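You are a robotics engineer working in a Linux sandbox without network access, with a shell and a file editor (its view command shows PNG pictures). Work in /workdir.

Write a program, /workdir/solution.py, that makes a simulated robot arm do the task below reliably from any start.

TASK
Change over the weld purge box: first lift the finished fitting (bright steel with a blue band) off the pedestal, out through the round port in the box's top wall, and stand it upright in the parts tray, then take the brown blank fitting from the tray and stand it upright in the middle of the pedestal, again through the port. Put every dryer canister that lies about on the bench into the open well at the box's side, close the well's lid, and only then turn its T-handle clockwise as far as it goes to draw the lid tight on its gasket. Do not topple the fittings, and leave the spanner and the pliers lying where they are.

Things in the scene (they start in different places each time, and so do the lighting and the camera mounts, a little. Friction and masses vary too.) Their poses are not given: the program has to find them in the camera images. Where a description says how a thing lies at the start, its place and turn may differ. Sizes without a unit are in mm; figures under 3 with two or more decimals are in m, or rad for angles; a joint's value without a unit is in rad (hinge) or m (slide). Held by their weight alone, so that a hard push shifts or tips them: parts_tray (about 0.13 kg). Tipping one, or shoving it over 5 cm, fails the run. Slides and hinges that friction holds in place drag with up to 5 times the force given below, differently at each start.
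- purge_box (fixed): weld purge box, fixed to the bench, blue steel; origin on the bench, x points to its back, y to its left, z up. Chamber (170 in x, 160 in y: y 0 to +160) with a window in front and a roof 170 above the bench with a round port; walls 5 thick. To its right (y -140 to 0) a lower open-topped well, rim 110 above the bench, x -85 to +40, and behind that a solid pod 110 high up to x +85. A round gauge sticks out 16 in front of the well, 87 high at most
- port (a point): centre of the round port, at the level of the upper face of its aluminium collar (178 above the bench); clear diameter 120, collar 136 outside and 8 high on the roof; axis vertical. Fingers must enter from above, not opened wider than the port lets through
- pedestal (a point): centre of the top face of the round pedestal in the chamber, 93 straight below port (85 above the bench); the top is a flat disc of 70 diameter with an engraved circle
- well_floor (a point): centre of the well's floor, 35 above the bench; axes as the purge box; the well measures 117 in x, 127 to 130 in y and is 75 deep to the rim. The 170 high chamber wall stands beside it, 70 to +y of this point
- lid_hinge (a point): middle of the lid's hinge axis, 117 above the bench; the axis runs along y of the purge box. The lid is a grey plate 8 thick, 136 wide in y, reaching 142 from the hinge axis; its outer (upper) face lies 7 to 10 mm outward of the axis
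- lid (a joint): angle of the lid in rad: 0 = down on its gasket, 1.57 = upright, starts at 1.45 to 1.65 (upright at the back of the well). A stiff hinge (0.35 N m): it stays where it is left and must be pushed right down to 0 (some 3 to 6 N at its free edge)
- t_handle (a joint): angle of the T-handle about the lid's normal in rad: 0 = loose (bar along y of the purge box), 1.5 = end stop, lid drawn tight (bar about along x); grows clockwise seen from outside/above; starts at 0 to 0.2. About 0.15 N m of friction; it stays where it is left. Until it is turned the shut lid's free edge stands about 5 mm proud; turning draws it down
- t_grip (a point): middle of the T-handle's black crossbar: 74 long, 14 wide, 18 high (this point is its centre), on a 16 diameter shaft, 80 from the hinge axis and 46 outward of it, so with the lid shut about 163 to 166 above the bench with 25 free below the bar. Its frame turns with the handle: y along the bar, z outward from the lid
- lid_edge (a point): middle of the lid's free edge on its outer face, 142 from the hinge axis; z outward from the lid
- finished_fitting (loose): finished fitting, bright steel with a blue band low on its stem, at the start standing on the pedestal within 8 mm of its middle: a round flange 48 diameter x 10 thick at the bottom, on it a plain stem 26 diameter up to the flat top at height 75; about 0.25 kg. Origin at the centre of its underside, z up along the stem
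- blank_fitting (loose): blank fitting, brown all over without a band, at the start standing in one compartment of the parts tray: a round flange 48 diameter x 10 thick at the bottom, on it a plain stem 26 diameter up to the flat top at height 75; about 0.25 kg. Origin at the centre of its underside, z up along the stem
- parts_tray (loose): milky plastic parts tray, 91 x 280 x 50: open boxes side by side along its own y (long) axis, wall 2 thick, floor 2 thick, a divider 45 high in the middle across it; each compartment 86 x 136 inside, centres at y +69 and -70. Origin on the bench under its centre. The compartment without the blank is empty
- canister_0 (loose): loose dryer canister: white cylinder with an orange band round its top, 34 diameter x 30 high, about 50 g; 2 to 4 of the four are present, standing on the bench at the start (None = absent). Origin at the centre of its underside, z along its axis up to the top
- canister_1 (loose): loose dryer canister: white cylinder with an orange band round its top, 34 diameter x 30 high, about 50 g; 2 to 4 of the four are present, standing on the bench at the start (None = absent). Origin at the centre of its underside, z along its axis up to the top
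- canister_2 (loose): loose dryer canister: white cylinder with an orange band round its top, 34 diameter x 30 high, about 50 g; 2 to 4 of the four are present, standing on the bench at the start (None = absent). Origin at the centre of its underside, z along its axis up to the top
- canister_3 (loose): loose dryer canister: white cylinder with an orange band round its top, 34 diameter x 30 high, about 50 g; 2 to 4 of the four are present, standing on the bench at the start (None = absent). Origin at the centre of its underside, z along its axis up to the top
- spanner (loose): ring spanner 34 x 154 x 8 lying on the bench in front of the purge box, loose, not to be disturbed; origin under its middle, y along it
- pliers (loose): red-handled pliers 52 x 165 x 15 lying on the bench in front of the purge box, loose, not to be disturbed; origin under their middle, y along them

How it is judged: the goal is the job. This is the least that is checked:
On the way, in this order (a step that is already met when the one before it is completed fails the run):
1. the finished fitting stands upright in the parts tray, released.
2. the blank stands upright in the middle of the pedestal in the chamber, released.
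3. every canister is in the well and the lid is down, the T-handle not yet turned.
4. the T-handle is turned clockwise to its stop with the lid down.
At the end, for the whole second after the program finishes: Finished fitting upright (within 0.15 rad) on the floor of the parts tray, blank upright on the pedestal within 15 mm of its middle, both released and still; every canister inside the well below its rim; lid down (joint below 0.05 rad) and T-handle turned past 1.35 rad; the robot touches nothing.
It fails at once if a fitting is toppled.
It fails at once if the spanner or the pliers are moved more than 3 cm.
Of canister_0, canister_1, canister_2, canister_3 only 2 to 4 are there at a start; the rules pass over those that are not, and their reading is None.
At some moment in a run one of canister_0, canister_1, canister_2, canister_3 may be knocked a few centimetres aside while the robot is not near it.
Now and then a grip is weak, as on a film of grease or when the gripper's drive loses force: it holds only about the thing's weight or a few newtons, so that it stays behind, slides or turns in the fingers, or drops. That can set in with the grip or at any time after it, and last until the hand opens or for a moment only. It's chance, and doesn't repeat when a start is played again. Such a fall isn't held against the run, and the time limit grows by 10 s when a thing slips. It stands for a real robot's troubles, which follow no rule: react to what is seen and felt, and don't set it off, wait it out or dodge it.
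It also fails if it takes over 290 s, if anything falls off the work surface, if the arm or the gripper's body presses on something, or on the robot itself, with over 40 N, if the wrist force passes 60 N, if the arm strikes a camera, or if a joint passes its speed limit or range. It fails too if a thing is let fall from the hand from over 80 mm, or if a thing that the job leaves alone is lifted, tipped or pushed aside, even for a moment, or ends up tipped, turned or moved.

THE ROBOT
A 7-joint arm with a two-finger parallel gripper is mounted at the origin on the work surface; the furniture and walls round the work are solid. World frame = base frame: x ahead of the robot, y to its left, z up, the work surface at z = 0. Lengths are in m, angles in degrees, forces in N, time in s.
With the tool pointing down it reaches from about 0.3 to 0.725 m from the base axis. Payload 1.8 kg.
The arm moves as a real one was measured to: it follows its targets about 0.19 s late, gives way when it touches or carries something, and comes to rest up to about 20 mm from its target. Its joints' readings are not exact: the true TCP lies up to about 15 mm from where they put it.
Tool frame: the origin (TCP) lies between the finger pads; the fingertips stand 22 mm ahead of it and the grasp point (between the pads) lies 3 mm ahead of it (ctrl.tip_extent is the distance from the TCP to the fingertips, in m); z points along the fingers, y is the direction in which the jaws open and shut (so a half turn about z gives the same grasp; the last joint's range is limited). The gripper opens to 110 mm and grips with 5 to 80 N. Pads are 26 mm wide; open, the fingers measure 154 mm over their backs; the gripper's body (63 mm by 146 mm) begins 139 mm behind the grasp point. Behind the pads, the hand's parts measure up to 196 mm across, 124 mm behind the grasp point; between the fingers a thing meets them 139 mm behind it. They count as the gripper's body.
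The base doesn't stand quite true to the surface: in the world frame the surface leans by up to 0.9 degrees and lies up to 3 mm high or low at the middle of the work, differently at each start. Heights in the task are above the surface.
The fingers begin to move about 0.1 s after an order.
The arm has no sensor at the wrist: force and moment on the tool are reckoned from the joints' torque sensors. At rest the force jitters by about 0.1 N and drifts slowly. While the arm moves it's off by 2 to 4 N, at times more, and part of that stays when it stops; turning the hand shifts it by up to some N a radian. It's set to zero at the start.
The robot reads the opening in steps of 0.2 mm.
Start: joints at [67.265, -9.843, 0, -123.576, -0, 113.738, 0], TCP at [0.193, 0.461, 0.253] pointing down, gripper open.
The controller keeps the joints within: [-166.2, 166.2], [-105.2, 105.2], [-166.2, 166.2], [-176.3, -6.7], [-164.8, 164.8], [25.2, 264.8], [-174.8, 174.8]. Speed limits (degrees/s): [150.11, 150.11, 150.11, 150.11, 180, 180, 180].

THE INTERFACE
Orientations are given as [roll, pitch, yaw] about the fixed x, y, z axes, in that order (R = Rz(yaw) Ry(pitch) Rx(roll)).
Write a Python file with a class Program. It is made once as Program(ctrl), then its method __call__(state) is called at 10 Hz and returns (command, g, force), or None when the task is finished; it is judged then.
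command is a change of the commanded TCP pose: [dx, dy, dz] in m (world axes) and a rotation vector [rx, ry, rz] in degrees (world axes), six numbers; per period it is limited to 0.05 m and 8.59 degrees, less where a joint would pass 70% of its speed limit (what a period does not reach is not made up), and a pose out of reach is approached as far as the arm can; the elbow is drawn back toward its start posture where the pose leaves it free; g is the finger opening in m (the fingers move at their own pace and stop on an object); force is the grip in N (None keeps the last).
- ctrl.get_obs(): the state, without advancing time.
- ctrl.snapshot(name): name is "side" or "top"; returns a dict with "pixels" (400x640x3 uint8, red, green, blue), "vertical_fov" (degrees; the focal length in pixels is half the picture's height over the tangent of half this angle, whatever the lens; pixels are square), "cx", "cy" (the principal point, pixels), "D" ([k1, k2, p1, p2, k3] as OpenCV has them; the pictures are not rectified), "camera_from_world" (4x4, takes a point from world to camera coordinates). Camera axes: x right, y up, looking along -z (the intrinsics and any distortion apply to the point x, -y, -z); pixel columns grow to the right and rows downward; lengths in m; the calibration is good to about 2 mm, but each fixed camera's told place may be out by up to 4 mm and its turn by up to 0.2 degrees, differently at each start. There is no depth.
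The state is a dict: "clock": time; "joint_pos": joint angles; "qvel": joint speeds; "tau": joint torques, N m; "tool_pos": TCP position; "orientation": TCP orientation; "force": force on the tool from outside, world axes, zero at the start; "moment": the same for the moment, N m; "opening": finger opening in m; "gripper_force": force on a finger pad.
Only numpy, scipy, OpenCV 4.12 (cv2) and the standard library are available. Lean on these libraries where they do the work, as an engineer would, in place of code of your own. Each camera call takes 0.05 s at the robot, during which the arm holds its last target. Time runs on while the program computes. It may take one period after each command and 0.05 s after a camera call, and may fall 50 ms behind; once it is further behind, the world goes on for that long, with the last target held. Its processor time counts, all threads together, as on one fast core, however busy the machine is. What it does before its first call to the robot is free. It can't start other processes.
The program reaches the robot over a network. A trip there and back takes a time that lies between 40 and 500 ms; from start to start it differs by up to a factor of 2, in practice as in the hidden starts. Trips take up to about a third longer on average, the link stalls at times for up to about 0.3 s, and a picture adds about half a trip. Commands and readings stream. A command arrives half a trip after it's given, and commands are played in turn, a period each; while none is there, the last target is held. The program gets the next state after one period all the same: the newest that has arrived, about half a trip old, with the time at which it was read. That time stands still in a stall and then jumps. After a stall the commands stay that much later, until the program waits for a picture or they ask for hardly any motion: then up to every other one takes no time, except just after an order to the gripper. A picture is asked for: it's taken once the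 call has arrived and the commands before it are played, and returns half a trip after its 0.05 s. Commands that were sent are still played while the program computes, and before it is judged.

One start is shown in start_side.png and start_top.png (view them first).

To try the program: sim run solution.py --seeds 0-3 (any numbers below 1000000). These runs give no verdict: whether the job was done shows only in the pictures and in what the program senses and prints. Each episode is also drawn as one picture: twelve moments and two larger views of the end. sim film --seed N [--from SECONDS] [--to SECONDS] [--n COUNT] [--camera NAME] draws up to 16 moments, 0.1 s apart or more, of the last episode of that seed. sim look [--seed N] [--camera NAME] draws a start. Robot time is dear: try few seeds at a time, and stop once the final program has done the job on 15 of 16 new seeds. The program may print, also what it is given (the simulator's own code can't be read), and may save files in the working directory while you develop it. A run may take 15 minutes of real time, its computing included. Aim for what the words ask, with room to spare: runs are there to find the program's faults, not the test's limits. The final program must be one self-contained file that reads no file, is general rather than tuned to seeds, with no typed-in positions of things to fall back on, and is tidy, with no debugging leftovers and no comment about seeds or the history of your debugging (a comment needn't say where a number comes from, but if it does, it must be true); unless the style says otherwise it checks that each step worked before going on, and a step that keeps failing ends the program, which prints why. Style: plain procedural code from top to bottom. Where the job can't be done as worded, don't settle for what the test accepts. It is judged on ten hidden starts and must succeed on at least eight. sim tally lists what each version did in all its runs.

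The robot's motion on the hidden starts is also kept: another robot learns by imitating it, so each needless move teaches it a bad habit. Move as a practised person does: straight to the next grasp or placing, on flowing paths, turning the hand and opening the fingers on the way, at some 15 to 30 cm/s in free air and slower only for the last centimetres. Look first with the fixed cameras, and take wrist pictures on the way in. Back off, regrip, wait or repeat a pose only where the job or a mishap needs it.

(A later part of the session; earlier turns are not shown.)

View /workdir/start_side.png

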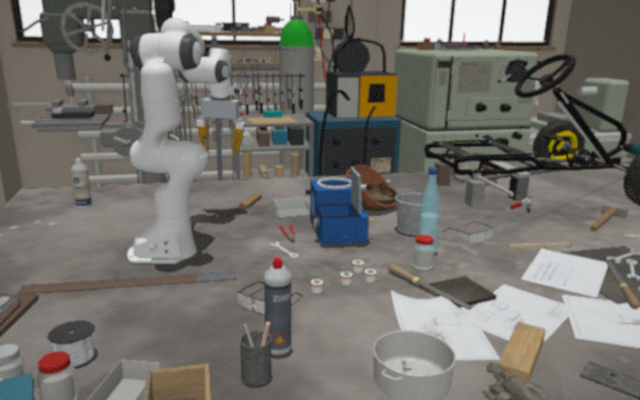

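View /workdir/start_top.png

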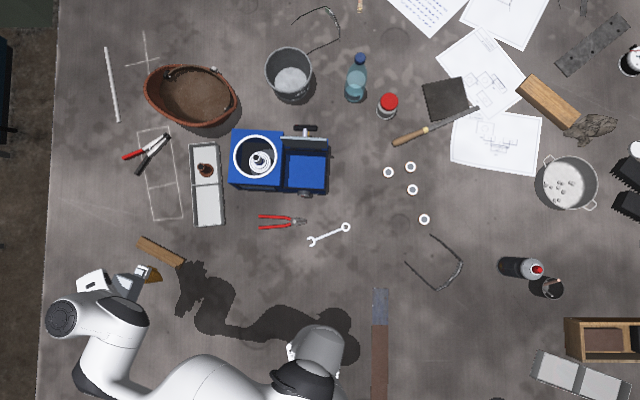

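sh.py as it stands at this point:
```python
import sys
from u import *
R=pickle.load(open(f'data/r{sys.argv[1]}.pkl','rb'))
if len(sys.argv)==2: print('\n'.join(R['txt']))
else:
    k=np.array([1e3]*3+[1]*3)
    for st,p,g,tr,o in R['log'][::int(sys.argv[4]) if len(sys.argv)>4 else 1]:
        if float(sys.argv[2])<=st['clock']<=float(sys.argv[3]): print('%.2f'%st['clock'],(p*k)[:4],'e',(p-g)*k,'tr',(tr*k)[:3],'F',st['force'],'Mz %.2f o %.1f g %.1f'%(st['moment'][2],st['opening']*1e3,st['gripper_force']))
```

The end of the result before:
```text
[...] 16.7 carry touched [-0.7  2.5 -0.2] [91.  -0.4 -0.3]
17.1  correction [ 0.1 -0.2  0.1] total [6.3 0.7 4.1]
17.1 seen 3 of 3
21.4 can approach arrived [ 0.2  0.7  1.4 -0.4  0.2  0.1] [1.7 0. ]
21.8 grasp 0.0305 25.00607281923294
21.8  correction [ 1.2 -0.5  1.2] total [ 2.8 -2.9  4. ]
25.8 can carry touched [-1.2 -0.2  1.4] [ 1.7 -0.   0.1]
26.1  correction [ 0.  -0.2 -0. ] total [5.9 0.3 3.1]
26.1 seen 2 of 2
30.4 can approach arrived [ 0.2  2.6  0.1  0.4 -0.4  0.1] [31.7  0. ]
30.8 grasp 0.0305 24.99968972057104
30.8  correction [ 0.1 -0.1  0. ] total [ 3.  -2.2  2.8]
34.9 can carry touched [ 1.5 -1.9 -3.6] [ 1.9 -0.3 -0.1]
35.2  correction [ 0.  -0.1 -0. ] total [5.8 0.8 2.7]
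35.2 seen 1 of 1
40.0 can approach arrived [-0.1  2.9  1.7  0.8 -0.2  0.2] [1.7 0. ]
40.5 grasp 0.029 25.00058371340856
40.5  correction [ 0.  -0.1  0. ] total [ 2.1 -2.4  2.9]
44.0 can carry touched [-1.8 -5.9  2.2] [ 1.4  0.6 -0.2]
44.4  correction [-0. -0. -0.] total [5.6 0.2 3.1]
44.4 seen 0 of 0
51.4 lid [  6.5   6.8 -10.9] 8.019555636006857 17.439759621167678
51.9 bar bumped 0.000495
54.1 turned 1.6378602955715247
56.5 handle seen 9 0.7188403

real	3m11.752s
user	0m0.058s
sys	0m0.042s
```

```bash
cd /workdir; python3 sh.py 0 27 33.2; echo; python3 sh.py 1 20 21.6;echo; python3 sh.py 1 29 30.4; echo; python3 sh.py 1 68 81 2
```

```bash
cd /workdir; sim film --seed 1 --from 69 --to 81 --n 12 --camera side; sim film --seed 0 --from 30 --to 34 --n 6 --camera side
```

View /workdir/pics/film_20_0.png

```text
27.13 [485.  -84.6  78.2  -6.5] e [-6.2  0.3 24.8  0.1  0.2 -0.2] tr [-2.2  1.   5.4] F [ 6.1 -7.  -2.2] Mz -0.40 o 30.9 g 12.3
27.23 [484.9 -84.3  71.9  -6.5] e [-6.4  0.6 22.2  0.1  0.4 -0.1] tr [-1.5  0.9  5.4] F [ 6.2 -6.  -2.3] Mz -0.40 o 30.9 g 12.3
27.33 [485.5 -84.2  69.1  -6.5] e [-5.8  0.7 22.5  0.1  0.4 -0. ] tr [-0.8  0.8  5.4] F [ 6.6 -6.1 -1.9] Mz -0.40 o 30.9 g 12.3
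27.44 [486.9 -84.3  66.4  -6.5] e [-4.4  0.6 22.8  0.1  0.1 -0. ] tr [-0.1  0.7  5.4] F [ 6.7 -6.2 -0.7] Mz -0.42 o 30.9 g 12.3
27.54 [487.6 -84.3  62.4  -6.5] e [-3.7  0.6 21.8  0.1  0.  -0. ] tr [0.6 0.6 5.4] F [ 6.4 -6.  -0.5] Mz -0.40 o 30.9 g 12.3
27.63 [488.  -84.1  58.2  -6.5] e [-3.3  0.8 20.6  0.1  0.   0. ] tr [1.2 0.4 5.4] F [ 5.8 -5.7 -1.3] Mz -0.35 o 30.9 g 12.3
27.74 [488.5 -84.1  53.7  -6.5] e [-2.8  0.9 19.1  0.1  0.   0.1] tr [1.7 0.3 5.4] F [ 5.7 -6.3 -1.5] Mz -0.39 o 30.9 g 12.3
27.84 [489.3 -84.1  50.4  -6.6] e [-2.   0.8 18.8  0.  -0.   0.1] tr [2.1 0.1 5.4] F [ 5.3 -6.1 -1.1] Mz -0.35 o 30.9 g 12.3
27.94 [490.  -84.2  47.6  -6.6] e [-1.3  0.7 18.8  0.  -0.   0.1] tr [2.3 0.  5.4] F [ 4.9 -6.2 -1. ] Mz -0.36 o 30.9 g 12.3
28.04 [490.6 -84.2  44.9  -6.6] e [-0.7  0.7 18.5  0.  -0.1  0.1] tr [ 2.4 -0.1  5.4] F [ 5.  -6.3 -0.5] Mz -0.34 o 30.9 g 12.3
28.14 [491.1 -84.3  42.1  -6.6] e [-0.2  0.6 17.4 -0.  -0.1  0.1] tr [ 2.5 -0.2  5.4] F [ 5.1 -5.9 -0.8] Mz -0.35 o 30.9 g 12.3
28.24 [491.7 -84.4  39.7  -6.6] e [ 0.4  0.5 16.1 -0.  -0.1  0.1] tr [ 2.4 -0.3  5.4] F [ 4.6 -6.1  0.2] Mz -0.33 o 30.9 g 12.3
28.33 [492.2 -84.4  37.8  -6.6] e [ 0.9  0.5 14.8 -0.  -0.2  0. ] tr [ 2.2 -0.4  5.4] F [ 5.  -6.1  0.9] Mz -0.35 o 31.0 g 12.3
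28.42 [492.6 -84.4  36.1  -6.6] e [ 1.3  0.5 13.1 -0.  -0.2  0. ] tr [ 2.  -0.5  5.1] F [ 5.1 -5.9  1. ] Mz -0.37 o 31.0 g 12.3
28.42 [492.6 -84.4  36.1  -6.6] e [ 1.3  0.5 13.1 -0.  -0.2  0. ] tr [ 1.8 -0.6  4.4] F [ 5.1 -5.9  1. ] Mz -0.37 o 31.0 g 12.3
28.42 [492.6 -84.4  36.1  -6.6] e [ 1.3  0.5 13.1 -0.  -0.2  0. ] tr [ 1.5 -0.7  3.7] F [ 5.1 -5.9  1. ] Mz -0.37 o 31.0 g 12.3
28.73 [494.6 -85.3  34.4  -6.6] e [ 3.3 -0.4 11.4 -0.  -0.5 -0.1] tr [ 0.9 -0.6  3. ] F [ 6.  -5.9  2.8] Mz -0.38 o 31.4 g 12.4
28.83 [494.6 -85.4  34.4  -6.6] e [ 3.4 -0.5 11.4 -0.  -0.5 -0.1] tr [ 0.3 -0.5  2.2] F [ 6.  -5.8  2.8] Mz -0.39 o 31.4 g 12.3
28.93 [494.6 -85.4  34.4  -6.6] e [ 3.3 -0.5 11.4 -0.  -0.5 -0.1] tr [-0.3 -0.4  1.5] F [ 6.  -5.8  2.9] Mz -0.40 o 31.4 g 12.3
29.04 [494.6 -85.5  34.4  -6.6] e [ 3.3 -0.6 11.4 -0.  -0.5 -0.1] tr [-0.9 -0.3  0.8] F [ 6.  -5.8  3.1] Mz -0.39 o 31.4 g 12.3
29.13 [494.6 -85.6  34.4  -6.6] e [ 3.3 -0.7 11.4 -0.  -0.5 -0.1] tr [-1.5 -0.2  0.1] F [ 5.9 -5.9  3.7] Mz -0.38 o 31.4 g 12.3
29.24 [494.6 -85.6  34.3  -6.6] e [ 3.3 -0.7 11.3 -0.  -0.5 -0.2] tr [-2.1 -0.1 -0.6] F [ 6.1 -5.8  4. ] Mz -0.40 o 31.4 g 12.3
29.33 [494.6 -85.6  34.3  -6.6] e [ 3.3 -0.7 11.3 -0.  -0.5 -0.2] tr [-2.7  0.  -1.4] F [ 6.1 -5.9  4.3] Mz -0.38 o 31.4 g 12.3
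29.43 [494.6 -85.6  34.2  -6.6] e [ 3.3 -0.7 11.2 -0.  -0.5 -0.2] tr [-3.2  0.2 -2.1] F [ 6.2 -5.8  4.6] Mz -0.39 o 31.4 g 12.4
29.54 [494.5 -85.7  34.2  -6.6] e [ 3.2 -0.8 11.2 -0.  -0.5 -0.2] tr [-3.8  0.3 -2.8] F [ 6.2 -5.7  5. ] Mz -0.38 o 31.4 g 12.4
29.64 [494.5 -85.7  34.1  -6.6] e [ 3.2 -0.8 11.1 -0.  -0.5 -0.2] tr [-4.4  0.5 -3.5] F [ 6.3 -5.7  5.2] Mz -0.38 o 31.4 g 12.4
29.73 [494.4 -85.8  34.1  -6.6] e [ 3.1 -0.9 11.1 -0.  -0.5 -0.2] tr [-4.4  0.5 -3.5] F [ 6.4 -5.7  5.6] Mz -0.39 o 31.4 g 12.4
29.84 [494.4 -85.9  34.   -6.6] e [ 3.1 -1.  11.  -0.  -0.5 -0.2] tr [-4.4  0.5 -3.5] F [ 6.3 -5.8  6. ] Mz -0.37 o 31.4 g 12.4
29.93 [494.3 -85.9  33.9  -6.6] e [ 3.  -1.  10.9 -0.  -0.5 -0.2] tr [-4.4  0.5 -3.5] F [ 6.2 -5.5  6.4] Mz -0.37 o 31.5 g 12.4
30.03 [494.2 -86.   33.8  -6.6] e [ 3.  -1.1 10.8 -0.  -0.4 -0.3] tr [-4.4  0.5 -3.5] F [ 6.2 -5.6  6.8] Mz -0.38 o 31.5 g 12.4
30.13 [494.2 -86.1  33.8  -6.6] e [ 2.9 -1.2 10.8 -0.  -0.4 -0.3] tr [-4.4  0.5 -3.5] F [ 6.  -6.3  6.6] Mz -0.40 o 34.5 g 3.5
30.15 [494.2 -86.2  33.7  -6.6] e [ 2.9 -1.3 10.7 -0.  -0.4 -0.3] tr [-4.4  0.5 -3.5] F [ 6.2 -6.3  6.8] Mz -0.40 o 36.6 g 3.6
30.34 [493.9 -87.6  33.6  -6.8] e [ 2.6 -2.7  8.8 -0.2 -0.4 -0.3] tr [-4.9  0.9 -4.2] F [ 6.8 -5.8  7.2] Mz -0.38 o 41.9 g 3.8
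30.78 [493.9 -87.6  33.6  -6.8] e [ 2.6 -2.7  3.4 -0.2 -0.4 -0.3] tr [-5.3  1.4 -5. ] F [ 6.9 -6.1  7.5] Mz -0.42 o 41.9 g 3.8
30.88 [493.9 -87.6  33.6  -6.8] e [ 2.6 -2.6 -5.6 -0.2 -0.4 -0.3] tr [-5.8  1.9 -5.7] F [ 6.8 -6.2  7.4] Mz -0.41 o 41.9 g 3.8
30.98 [493.9 -87.6  33.6  -6.7] e [  2.6  -2.6 -18.2  -0.1  -0.4  -0.3] tr [-6.2  2.4 -6.3] F [ 6.9 -6.4  7.4] Mz -0.41 o 41.9 g 3.8
31.08 [494.  -87.6  33.8  -6.7] e [  2.7  -2.6 -34.2  -0.1  -0.4  -0.3] tr [-6.7  2.8 -6.3] F [ 6.5 -6.5  6.2] Mz -0.42 o 41.9 g 3.3
31.19 [492.8 -87.6  35.1  -6.8] e [  1.5  -2.6 -50.9  -0.2  -0.2  -0.4] tr [-7.   3.3 -6.3] F [ 7.9 -6.3  0.1] Mz -0.42 o 41.9 g 0.2
31.29 [486.6 -86.3  37.9  -6.7] e [ -4.8  -1.3 -66.1  -0.1   0.9  -0.3] tr [-6.3  3.6 -6.3] F [ 6.7 -6.4 -2.9] Mz -0.41 o 42.1 g 0.0
31.39 [483.  -85.5  47.2  -6.7] e [ -8.3  -0.5 -74.8  -0.1   1.7  -0.4] tr [-5.5  3.7 -6.3] F [ 6.3 -6.  -2.5] Mz -0.38 o 42.1 g 0.0
31.48 [483.2 -85.6  62.3  -6.7] e [ -7.2   1.7 -75.6   1.    1.8  -0.4] tr [-4.8  3.8 -6.3] F [ 6.1 -6.5 -1.8] Mz -0.37 o 42.1 g 0.0
31.59 [485.5 -85.9  84.9  -6.8] e [ -2.5   7.5 -65.5   3.6   1.6  -0.5] tr [-4.1  3.9 -6.3] F [ 5.3 -6.8 -0.8] Mz -0.33 o 42.1 g 0.0
31.68 [487.4 -85.9 104.6  -6.9] e [  3.3  17.3 -55.    7.9   1.3  -0.4] tr [-3.6  3.9 -6.3] F [ 6.4 -6.3 -0.5] Mz -0.39 o 42.1 g 0.0
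31.79 [488.4 -86.6 125.3  -7.5] e [  9.7  30.3 -39.8  13.4   0.8  -0.2] tr [-3.6  3.9 -6.3] F [ 6.  -6.1  0.8] Mz -0.35 o 42.1 g 0.0
31.82 [488.3 -87.1 129.5  -7.9] e [ 16.6  47.2 -38.   20.9   0.7  -0.2] tr [-3.6  3.9 -6.3] F [ 6.1 -6.3  0.9] Mz -0.39 o 42.1 g 0.0
31.82 [488.3 -87.1 129.5  -7.9] e [ 21.8  65.1 -38.8  28.9   0.7  -0.2] tr [-3.6  3.9 -6.3] F [ 6.1 -6.3  0.9] Mz -0.39 o 42.1 g 0.0
32.08 [ 481.1 -104.6  155.1  -17.1] e [ 12.7  62.2 -13.3  25.9   0.1   0.1] tr [-3.6  3.9 -6.3] F [ 6.  -8.   0.3] Mz -0.48 o 42.1 g 0.0
32.19 [ 477.8 -114.9  158.2  -21.3] e [  0.6  63.6 -10.   26.3   0.1   0.1] tr [-3.6  3.9 -6.3] F [ 5.7 -7.8  0.2] Mz -0.48 o 42.1 g 0.0
32.29 [ 474.3 -127.   158.7  -27.4] e [-18.7  60.   -8.7  23.    0.1   0.2] tr [-3.6  3.9 -6.3] F [ 5.6 -7.9  0.1] Mz -0.48 o 42.1 g 0.0
32.39 [ 469.8 -142.3  158.7  -34.3] e [-46.2  50.1  -7.4  17.3   0.2   0.3] tr [-3.6  3.9 -6.3] F [ 5.6 -9.1 -0. ] Mz -0.53 o 52.1 g 0.0
32.48 [ 466.1 -156.   158.9  -40. ] e [-77.5  39.6  -5.4  11.6   0.2   0.3] tr [-3.5  3.9 -6.1] F [  2.8 -11.3  -1.4] Mz -0.57 o 58.9 g 0.0
32.59 [ 469.5 -169.8  160.5  -45.3] e [-99.4  28.8  -0.7   6.3  -0.1   0.4] tr [-3.5  3.9 -5.9] F [  2.8 -13.5  -0.7] Mz -0.68 o 59.9 g 0.0
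32.68 [ 481.7 -178.8  162.2  -48.4] e [-107.    22.     7.5    3.2   -0.5    0.6] tr [-3.5  3.9 -5.9] F [  2.  -13.    0.7] Mz -0.66 o 60.1 g 0.1
32.79 [ 496.4 -183.4  160.4  -49.8] e [-106.5   19.1   15.2    1.8    0.2    0.1] tr [-3.5  3.9 -5.8] F [-6.  -7.9  3.6] Mz -0.05 o 59.9 g 4.0
32.89 [ 515.6 -185.   158.5  -50. ] e [ 0.  -0.  -1.8  1.6  0.8 -0.4] tr [-3.5  3.9 -5.8] F [-10.2  -6.5   3.8] Mz 0.27 o 59.9 g 7.5
32.99 [ 523.1 -185.7  156.3  -50.1] e [ 0.   0.  -1.8  1.5  2.8 -1.6] tr [-3.5  3.9 -5.8] F [-26.1  -9.1  15.8] Mz 0.89 o 59.7 g 16.7

20.03 [ 578.8 -136.9   14.2    5.8] e [ 0.3 -1.4  4.2 -0.7  0.4 -0.3] tr [ 0.  -0.1  3.1] F [-5.3 -1.1 -0.4] Mz -0.16 o 60.1 g 0.0
20.12 [ 578.7 -136.4   12.5    5.9] e [ 0.2 -0.9  2.5 -0.6  0.3 -0.2] tr [ 0.  -0.1  3.1] F [-5.5 -0.8 -0.7] Mz -0.16 o 60.1 g 0.0
20.23 [ 578.8 -136.1   11.8    6. ] e [ 0.3 -0.6  1.8 -0.5  0.2 -0.1] tr [ 0.  -0.1  3.1] F [-5.6 -0.8 -0.7] Mz -0.14 o 60.1 g 0.0
20.33 [ 579.2 -135.9   11.8    6.1] e [ 0.7 -0.4  1.8 -0.4  0.1 -0. ] tr [ 0.  -0.1  3.1] F [-5.5 -0.9 -0.9] Mz -0.12 o 48.3 g 0.0
20.43 [ 579.5 -135.7   11.7    6.1] e [ 1.  -0.3  1.7 -0.4  0.1  0. ] tr [ 0.  -0.1  3.1] F [-5.5 -1.  -0.2] Mz -0.13 o 30.5 g 25.0
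20.53 [ 579.9 -135.6   11.8    6. ] e [ 1.3 -0.  -0.1 -0.5 -0.   0.2] tr [-0.2 -0.1  2.8] F [-5.6 -1.1  0.7] Mz -0.13 o 30.5 g 25.0
20.75 [ 579.9 -135.4   11.7    6. ] e [ 1.4  0.2 -5.6 -0.5 -0.   0.2] tr [-0.5 -0.2  2.5] F [-5.3 -1.6 -0.3] Mz -0.19 o 32.5 g 1.6
20.84 [ 580.  -135.2   11.7    6. ] e [  1.4   0.4 -14.6  -0.5  -0.1   0.2] tr [-0.7 -0.2  2.5] F [-5.4 -1.6 -0.3] Mz -0.19 o 32.5 g 1.6
20.95 [ 580.  -134.9   11.7    6. ] e [  1.5   0.6 -27.2  -0.5  -0.1   0.3] tr [-1.  -0.4  2.5] F [-5.4 -1.7 -0.6] Mz -0.17 o 32.5 g 1.6
21.05 [ 580.7 -134.7   12.8    6. ] e [  2.1   0.9 -42.3  -0.5  -0.2   0.3] tr [-1.4 -0.5  2.5] F [-5.5 -1.7 -1.4] Mz -0.19 o 32.5 g 1.6
21.15 [ 581.7 -134.2   17.7    6.1] e [  3.1   1.4 -55.4  -0.4  -0.4   0.3] tr [-1.9 -0.8  2.5] F [-4.5 -2.  -2.5] Mz -0.21 o 32.3 g 1.6
21.25 [ 580.  -132.7   27.8    6.1] e [  1.4   2.9 -63.2  -0.4  -0.2   0.6] tr [-2.2 -1.3  2.5] F [-4.8 -1.  -2.7] Mz -0.14 o 31.2 g 1.5
21.35 [ 579.2 -131.4   44.2    6.2] e [  0.7   4.2 -48.7  -0.3  -0.1   0.8] tr [-2.3 -2.   2.5] F [-5.3 -0.2 -1.4] Mz -0.07 o 5.9 g 0.0
21.44 [ 579.4 -131.    63.1    6.4] e [  0.8   4.6 -35.2  -0.1  -0.2   0.8] tr [-2.4 -2.7  2.5] F [-5.1 -0.3 -0.6] Mz -0.10 o 0.8 g 0.0
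21.55 [ 580.1 -131.4   85.1    6.6] e [  1.6   4.2 -22.1   0.1  -0.4   0.7] tr [-2.7 -3.5  2.5] F [-3.8  0.9  2.5] Mz 0.01 o 9.6 g 0.0

29.06 [ 578.4 -123.7   11.7    6.5] e [ 1.1 -0.2  1.7 -0.   0.   0.1] tr [ 1.  -0.   2.7] F [-3.9  0.2 -1.2] Mz -0.04 o 60.1 g 0.0
29.16 [ 578.7 -123.2   11.7    6.5] e [ 1.4  0.3  1.7 -0.  -0.1  0.2] tr [ 1.  -0.   2.7] F [-3.7  0.7 -1.3] Mz 0.01 o 60.1 g 0.0
29.25 [ 578.9 -122.8   11.6    6.5] e [ 1.6  0.7  1.6 -0.  -0.1  0.3] tr [ 1.  -0.   2.7] F [-3.9  0.5 -1.2] Mz -0.02 o 43.1 g 0.0
29.36 [ 579.2 -122.5   11.6    6.4] e [ 1.9  1.   1.6 -0.1 -0.2  0.3] tr [ 1.  -0.   2.7] F [-4.4  0.2 -0.2] Mz -0.01 o 29.4 g 25.1
29.45 [ 579.6 -122.1   11.5    6.4] e [ 2.2  1.4 -0.4 -0.1 -0.2  0.5] tr [ 0.6 -0.3  2.5] F [-4.5  0.3  0.5] Mz -0.03 o 29.4 g 25.1
29.74 [ 579.6 -122.    11.5    6.4] e [ 2.2  1.6 -5.8 -0.1 -0.3  0.6] tr [ 0.2 -0.6  2.2] F [-4.2  0.2 -0.8] Mz -0.02 o 32.3 g 2.5
29.84 [ 579.6 -121.8   11.4    6.4] e [  2.2   1.7 -14.8  -0.1  -0.3   0.6] tr [-0.2 -0.9  2.2] F [-4.3  0.  -0.7] Mz -0.03 o 32.3 g 2.5
29.95 [ 579.7 -121.7   11.4    6.4] e [  2.2   1.9 -27.4  -0.1  -0.3   0.6] tr [-0.6 -1.2  2.2] F [-4.1  0.2 -1.2] Mz -0.02 o 32.3 g 2.5
30.04 [ 580.3 -121.4   12.5    6.4] e [  2.9   2.1 -42.5  -0.1  -0.4   0.6] tr [-1.2 -1.6  2.2] F [-4.7 -0.1 -1.7] Mz -0.05 o 32.3 g 2.5
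30.15 [ 580.9 -120.8   17.8    6.5] e [  3.5   2.7 -55.2  -0.   -0.5   0.6] tr [-1.8 -2.1  2.2] F [-4.7  0.3 -1.9] Mz -0.03 o 32.0 g 2.5
30.25 [ 578.9 -120.    28.4    6.7] e [  1.5   3.6 -62.6   0.2  -0.2   0.7] tr [-2.1 -2.7  2.2] F [-4.7  1.6 -2.6] Mz 0.08 o 30.5 g 2.4
30.34 [ 578.1 -119.9   43.7    7. ] e [  0.7   3.7 -49.2   0.5  -0.1   0.7] tr [-2.2 -3.4  2.2] F [-5.2  1.  -1.6] Mz 0.00 o 5.9 g 0.0

68.17 [467.7  45.   74.5   6.7] e [ 3.6 -0.7 -2.2  0.2 -0.5 -0.4] tr [ 0.4 -3.5  0.6] F [-4.7  0.4 -0.2] Mz -0.04 o 41.2 g 0.0
68.52 [467.7  45.1  74.5   6.7] e [  3.6  -0.6 -16.6   0.2  -0.5  -0.4] tr [-0.9 -3.3  0.7] F [-4.7  0.2 -0. ] Mz -0.04 o 42.1 g 0.0
68.72 [466.7  44.9  75.6   6.7] e [  2.6  -0.9 -44.3   0.2  -0.4  -0.4] tr [-2.  -3.   0.8] F [-4.7 -0.2 -1.2] Mz -0.06 o 42.1 g 0.0
68.92 [461.9  42.9  92.9   6.6] e [ -3.9  -3.1 -62.8  -1.8   0.7  -0.5] tr [-1.5 -2.2  0.8] F [-5.6 -0.5 -1. ] Mz -0.10 o 42.1 g 0.0
69.12 [464.8  42.3 131.5   6.7] e [ -7.3  -4.8 -59.1  -8.6   0.5  -0.9] tr [-1.2 -0.9  0.8] F [-3.9 -1.7  1.2] Mz -0.20 o 42.1 g 0.0
69.31 [469.8  45.1 170.8  10.7] e [-12.8  -3.6 -54.  -16.4  -0.1  -0.8] tr [-1.2 -0.4  0.8] F [-4.4 -0.3  1.1] Mz -0.05 o 32.8 g 0.0
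69.52 [477.3  48.1 207.5  19.9] e [-17.4  -2.5 -50.6 -20.   -0.5  -0.5] tr [-1.2 -0.4  0.8] F [-4.   0.3 -0.2] Mz 0.03 o 0.5 g 0.0
69.72 [486.1  50.  242.4  32. ] e [-28.2  -3.3 -38.3 -21.7  -0.8  -0.2] tr [-1.2 -0.4  0.8] F [-3.  -0.7 -0.5] Mz 0.03 o 0.5 g 0.0
69.91 [497.3  52.3 273.8  44.6] e [-46.3  -4.5 -16.  -24.1  -1.1  -0.2] tr [-1.2 -0.4  0.8] F [-3.4 -0.4  0.8] Mz 0.07 o 0.5 g 0.0
70.12 [520.9  56.6 290.4  59.6] e [-56.6  -4.1   1.6 -24.2  -1.3  -0.3] tr [-1.2 -0.4  0.8] F [-0.9 -0.7  1.1] Mz -0.01 o 0.5 g 0.0
70.32 [553.8  61.3 289.9  74.9] e [-45.   -1.8  10.7 -18.5  -1.2  -0.2] tr [-1.2 -0.4  0.7] F [ 0.5  1.  -0.1] Mz 0.01 o 0.5 g 0.0
70.52 [584.4  65.3 279.3  87.6] e [-21.6   1.4  18.1  -8.9  -1.3   0. ] tr [-1.2 -0.6  0.7] F [2.9 1.2 0.6] Mz -0.14 o 0.5 g 0.0
70.71 [596.8  66.6 263.5  94.4] e [-9.2  2.7 16.7 -2.1 -1.3  0.8] tr [-1.2 -0.9  0.7] F [ 1.9  2.2 -1.3] Mz -0.10 o 0.5 g 0.0
70.91 [603.7  67.7 249.   96.4] e [-2.3  3.8  7.  -0.1 -1.4  0.7] tr [-1.2 -1.9  0.7] F [ 2.7  3.  -0.9] Mz -0.16 o 0.5 g 0.0
71.12 [605.   68.5 240.2  96.7] e [ 3.3  5.1 -1.8  0.2 -1.4  0.7] tr [-1.2 -1.9  0.7] F [ 2.5  3.  -0.4] Mz -0.18 o 0.5 g 0.0
71.32 [604.9  68.9 238.8  96.7] e [16.4  7.  -3.3  0.2 -1.4  0.7] tr [-1.2 -1.9  0.7] F [ 2.6  2.7 -0.4] Mz -0.21 o 0.5 g 0.0
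71.51 [601.   68.6 237.2  96.7] e [33.2  9.  -4.7  0.2 -1.4  0.7] tr [-1.2 -1.9  0.7] F [ 2.8  2.9 -1.2] Mz -0.16 o 0.5 g 0.0
71.72 [590.6  67.4 238.4  96.7] e [44.5 10.3 -1.5  0.2 -1.3  0.1] tr [-1.2 -1.9  0.7] F [ 9.4  3.2 -2.7] Mz -0.36 o 0.5 g 2.4
71.91 [578.6  66.  239.7  96.7] e [53.6 11.3  4.9  0.2 -1.2 -0.9] tr [-1.2 -1.9  0.7] F [8.3 3.9 0.6] Mz -0.24 o 0.5 g 2.5
72.07 [562.4  64.1 239.2  96.7] e [57.2 11.7 13.1  0.2 -1.1 -1. ] tr [-1.2 -1.9  0.7] F [8.4 4.  0. ] Mz -0.29 o 0.5 g 2.5
72.31 [536.5  61.  234.   96.7] e [49.3 10.7 19.9  0.2 -0.9 -1. ] tr [-1.2 -1.9  0.7] F [6.5 3.6 2.6] Mz -0.17 o 0.5 g 2.8
72.52 [515.3  58.7 225.8  96.7] e [43.8 10.1 26.8  0.2 -0.8 -1. ] tr [-1.2 -1.9  0.7] F [5.7 4.3 5.3] Mz -0.19 o 0.5 g 2.6
72.71 [497.7  56.8 215.5  96.6] e [39.   9.6 34.1  0.1 -0.8 -1. ] tr [-1.2 -1.9  0.7] F [5.8 3.9 6.8] Mz -0.26 o 0.5 g 2.8
72.91 [480.1  54.8 200.5  96.6] e [30.9  8.8 38.6  0.1 -0.7 -0.8] tr [-1.2 -1.9  0.7] F [3.4 4.3 7.6] Mz -0.16 o 0.5 g 2.7
73.11 [464.4  53.1 180.5  96.6] e [20.6  7.7 35.5  0.1 -0.7 -0.4] tr [-1.2 -1.9  0.7] F [2.2 3.9 7.5] Mz -0.15 o 0.5 g 2.6
73.31 [453.4  51.9 159.   96.6] e [11.5  6.7 25.4  0.1 -0.7 -0.1] tr [-1.2 -1.9  0.7] F [2.3 4.5 4.2] Mz -0.12 o 0.5 g 2.4
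73.52 [448.7  51.4 144.7  96.6] e [ 6.8  6.2 17.5  0.1 -0.6 -0.5] tr [-1.2 -1.9  0.7] F [3.3 4.5 3.1] Mz -0.12 o 0.5 g 2.2
73.69 [447.5  51.3 139.3  96.6] e [ 5.4  6.1 18.1  0.1 -0.6 -0.7] tr [-1.2 -1.9  0.7] F [3.6 4.9 3.4] Mz -0.17 o 0.5 g 2.2
73.92 [446.7  51.2 134.7  96.6] e [ 4.5  6.  19.5  0.1 -0.6 -0.8] tr [-1.2 -1.9  0.7] F [3.3 4.5 3.5] Mz -0.15 o 0.5 g 2.2
74.11 [446.2  51.2 130.5  96.6] e [ 3.8  5.9 21.3  0.1 -0.6 -0.7] tr [-1.2 -1.9  0.7] F [3.2 5.  4. ] Mz -0.18 o 0.5 g 2.2
74.32 [445.8  51.2 124.6  96.6] e [ 3.3  5.9 21.4  0.1 -0.6 -0.7] tr [-1.2 -1.9  0.7] F [2.3 4.4 6.9] Mz -0.18 o 0.5 g 3.6
74.51 [445.9  51.3 122.9  96.6] e [ 3.1  6.  25.7  0.1 -0.6 -0.7] tr [-1.2 -1.9  0.7] F [1.2 4.4 9.1] Mz -0.16 o 0.5 g 4.7
74.71 [445.9  51.3 120.8  96.6] e [ 3.   6.  28.8  0.1 -0.6 -0.8] tr [-1.2 -1.9  0.7] F [-0.2  4.1 12.3] Mz -0.11 o 0.5 g 6.1
74.92 [446.   51.4 119.   96.6] e [ 0.   0.  -8.   0.5 -0.6 -0.9] tr [-1.2 -1.9  0.8] F [-1.1  4.3 15.6] Mz -0.10 o 0.5 g 7.7
75.12 [446.3  52.2 119.9  96.7] e [  0.4   0.9 -28.7   1.8  -0.6  -1. ] tr [-1.3 -2.1  1.1] F [-1.7  3.1  9.8] Mz -0.10 o 0.5 g 5.5
75.31 [445.3  53.2 127.9  96.8] e [ -2.6   2.  -53.    3.7  -0.6  -0.2] tr [-1.2 -2.7  1.1] F [ 2.8  2.8 -0.9] Mz -0.19 o 0.5 g 0.0
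75.52 [441.7  53.3 144.   95.5] e [-19.5   2.5 -57.6   3.6  -0.7   1.4] tr [ 0.1 -3.4  1.1] F [ 2.   2.9 -0.3] Mz -0.15 o 0.5 g 0.0
75.72 [448.4  54.4 178.9  93.1] e [-28.4   4.1 -24.2   1.6  -0.7   1.3] tr [ 0.5 -4.4  1.1] F [1.8 2.9 0.4] Mz -0.12 o 0.5 g 0.0
75.92 [462.   56.1 203.7  91.9] e [-22.8   6.   11.4   0.4  -0.7   0.2] tr [ 0.5 -5.3  1.1] F [2.5 2.2 1.8] Mz -0.17 o 0.5 g 0.0
76.11 [471.1  57.  204.1  91.5] e [-13.7   6.9  25.8  -0.   -0.8   0.2] tr [ 0.5 -6.2  0.9] F [1.5 1.7 0.6] Mz -0.07 o 41.1 g 0.0
76.32 [477.7  55.7 189.   91.4] e [-7.1  5.6 24.7 -0.1 -0.6  0.8] tr [ 0.5 -7.4  0.9] F [ 1.   1.4 -1.2] Mz -0.05 o 44.9 g 0.0
76.52 [483.9  54.9 175.5  91.4] e [-0.9  4.8 23.4 -0.1 -0.4  0.6] tr [ 0.5 -8.8  0.9] F [ 2.9  1.9 -0.2] Mz -0.19 o 45.0 g 0.0
76.72 [484.3  53.6 161.2  91.3] e [-0.5  3.5 15.8 -0.2 -0.2  0.5] tr [  0.6 -10.1   0.9] F [ 3.4  1.7 -0.2] Mz -0.24 o 45.0 g 0.0
76.92 [483.3  51.9 149.2  91.3] e [-1.5  1.8  5.2 -0.2  0.   0.4] tr [  1.1 -10.9   0.9] F [2.7 1.5 0.2] Mz -0.19 o 45.0 g 0.0
77.12 [483.1  50.5 143.8  91.3] e [-1.7  0.4 -0.2 -0.2  0.1  0.3] tr [  1.1 -10.9   0.9] F [1.8 1.8 0.3] Mz -0.14 o 45.0 g 0.0
77.32 [483.9  49.7 143.4  91.3] e [-0.9 -0.4 -0.6 -0.2  0.2  0.1] tr [  1.1 -10.9   0.9] F [2.1 1.9 0.5] Mz -0.14 o 25.1 g 0.0
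77.52 [484.6  49.2 143.3  91.2] e [-0.2 -0.8 -0.7  0.5  0.2 -0. ] tr [  1.1 -10.9   0.9] F [ 2.4  2.9 -0. ] Mz -0.20 o 11.2 g 59.8
77.71 [484.6  49.3 143.3  91.2] e [-0.2 -0.8 -0.5  7.3  0.2 -0. ] tr [  1.1 -10.9   0.9] F [2.2 2.7 0.3] Mz -0.16 o 11.2 g 59.8
77.92 [484.6  49.2 143.3  89.7] e [-0.2 -0.8 -0.2 19.4  0.2 -0. ] tr [  1.1 -10.9   0.9] F [ 2.6  4.8 -0.6] Mz 0.03 o 11.2 g 59.9
78.12 [484.6  49.6 143.1  83. ] e [-0.2 -0.5 -0.  29.8  0.2 -0. ] tr [  1.1 -10.9   0.9] F [ 2.6  2.9 -1. ] Mz 0.14 o 11.2 g 59.9
78.32 [484.8  50.  142.7  69.9] e [-0.  -0.1 -0.  33.6  0.2 -0.1] tr [  1.1 -10.9   0.9] F [1.2 1.4 0.7] Mz 0.21 o 11.2 g 60.0
78.51 [485.1  49.7 142.3  54.3] e [ 0.3 -0.4 -0.1 34.9  0.3 -0.1] tr [  1.1 -10.9   0.9] F [-1.7  0.4  2. ] Mz 0.25 o 11.2 g 60.0
78.72 [485.2  48.9 142.1  36.9] e [ 0.5 -1.1 -0.1 29.3  0.7  0. ] tr [  1.1 -10.9   0.9] F [-2.6  1.   1.7] Mz 0.20 o 11.2 g 60.0
78.91 [485.3  48.1 141.9  21.6] e [ 0.5 -2.  -0.1 18.9  1.2 -0. ] tr [  1.1 -10.9   0.9] F [-5.2  1.6  1.8] Mz 0.18 o 11.2 g 60.0
79.12 [485.2  47.6 141.7   9.7] e [ 0.4 -2.5 -0.3  7.2  1.5 -0.2] tr [  1.1 -10.9   0.9] F [-4.7  2.9  1.5] Mz 0.17 o 11.2 g 60.0
79.32 [485.1  48.4 141.6   5.2] e [ 0.3 -1.6 -0.4  2.7  1.6 -0.1] tr [  1.1 -10.9   0.9] F [-5.   3.2  1.2] Mz 0.50 o 11.1 g 60.4
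79.52 [485.   48.6 141.6   4.6] e [ 0.2 -1.5 -0.4  2.1  1.6 -0.1] tr [  1.1 -10.9   0.9] F [-5.2  3.5  1.3] Mz 0.55 o 11.2 g 60.5
79.72 [485.   48.6 141.6   4.5] e [ 0.2 -1.5 -0.4  0.   1.6 -0.1] tr [  1.1 -10.9   0.9] F [-5.   3.4  1.2] Mz 0.57 o 11.2 g 60.5
79.92 [485.   48.6 141.6   4.5] e [ 0.2 -1.5 -0.4 -0.   1.7 -0.1] tr [  1.1 -10.9   0.9] F [-5.2  3.5  1.4] Mz 0.56 o 11.2 g 60.5
80.11 [484.9  46.4 140.1   4.2] e [ 0.1 -3.7 -3.7 -0.3  1.8 -0.1] tr [  1.  -10.3   1.2] F [-3.8  0.4 -0.1] Mz -0.00 o 34.8 g 0.0
80.31 [484.8  45.6 138.7   4.1] e [ -0.   -4.5 -19.5  -0.4   2.   -0.1] tr [ 1.1 -8.8  2.3] F [-3.6  1.  -0.3] Mz 0.02 o 36.0 g 0.0
80.52 [485.6  45.7 140.6   4.1] e [  0.8  -4.4 -46.4  -0.4   2.   -0.1] tr [ 0.8 -7.4  3.2] F [-3.7  1.1 -1.1] Mz 0.05 o 36.0 g 0.0
80.72 [485.5  45.6 153.6   4.1] e [  5.3 -16.  -61.4  -0.4   2.7  -0.1] tr [ 0.6 -5.9  3.2] F [-4.8  0.4 -2.3] Mz -0.03 o 36.0 g 0.0
80.92 [487.8  45.8 186.3   4.1] e [ 20.4 -48.3 -42.3  -0.4   2.4  -0.2] tr [-0.2 -4.6  3.2] F [-4.   1.  -0.6] Mz 0.04 o 36.0 g 0.0
```

```text
picture: /workdir/pics/part_0_1.png
picture: /workdir/pics/part_1_0.png
```

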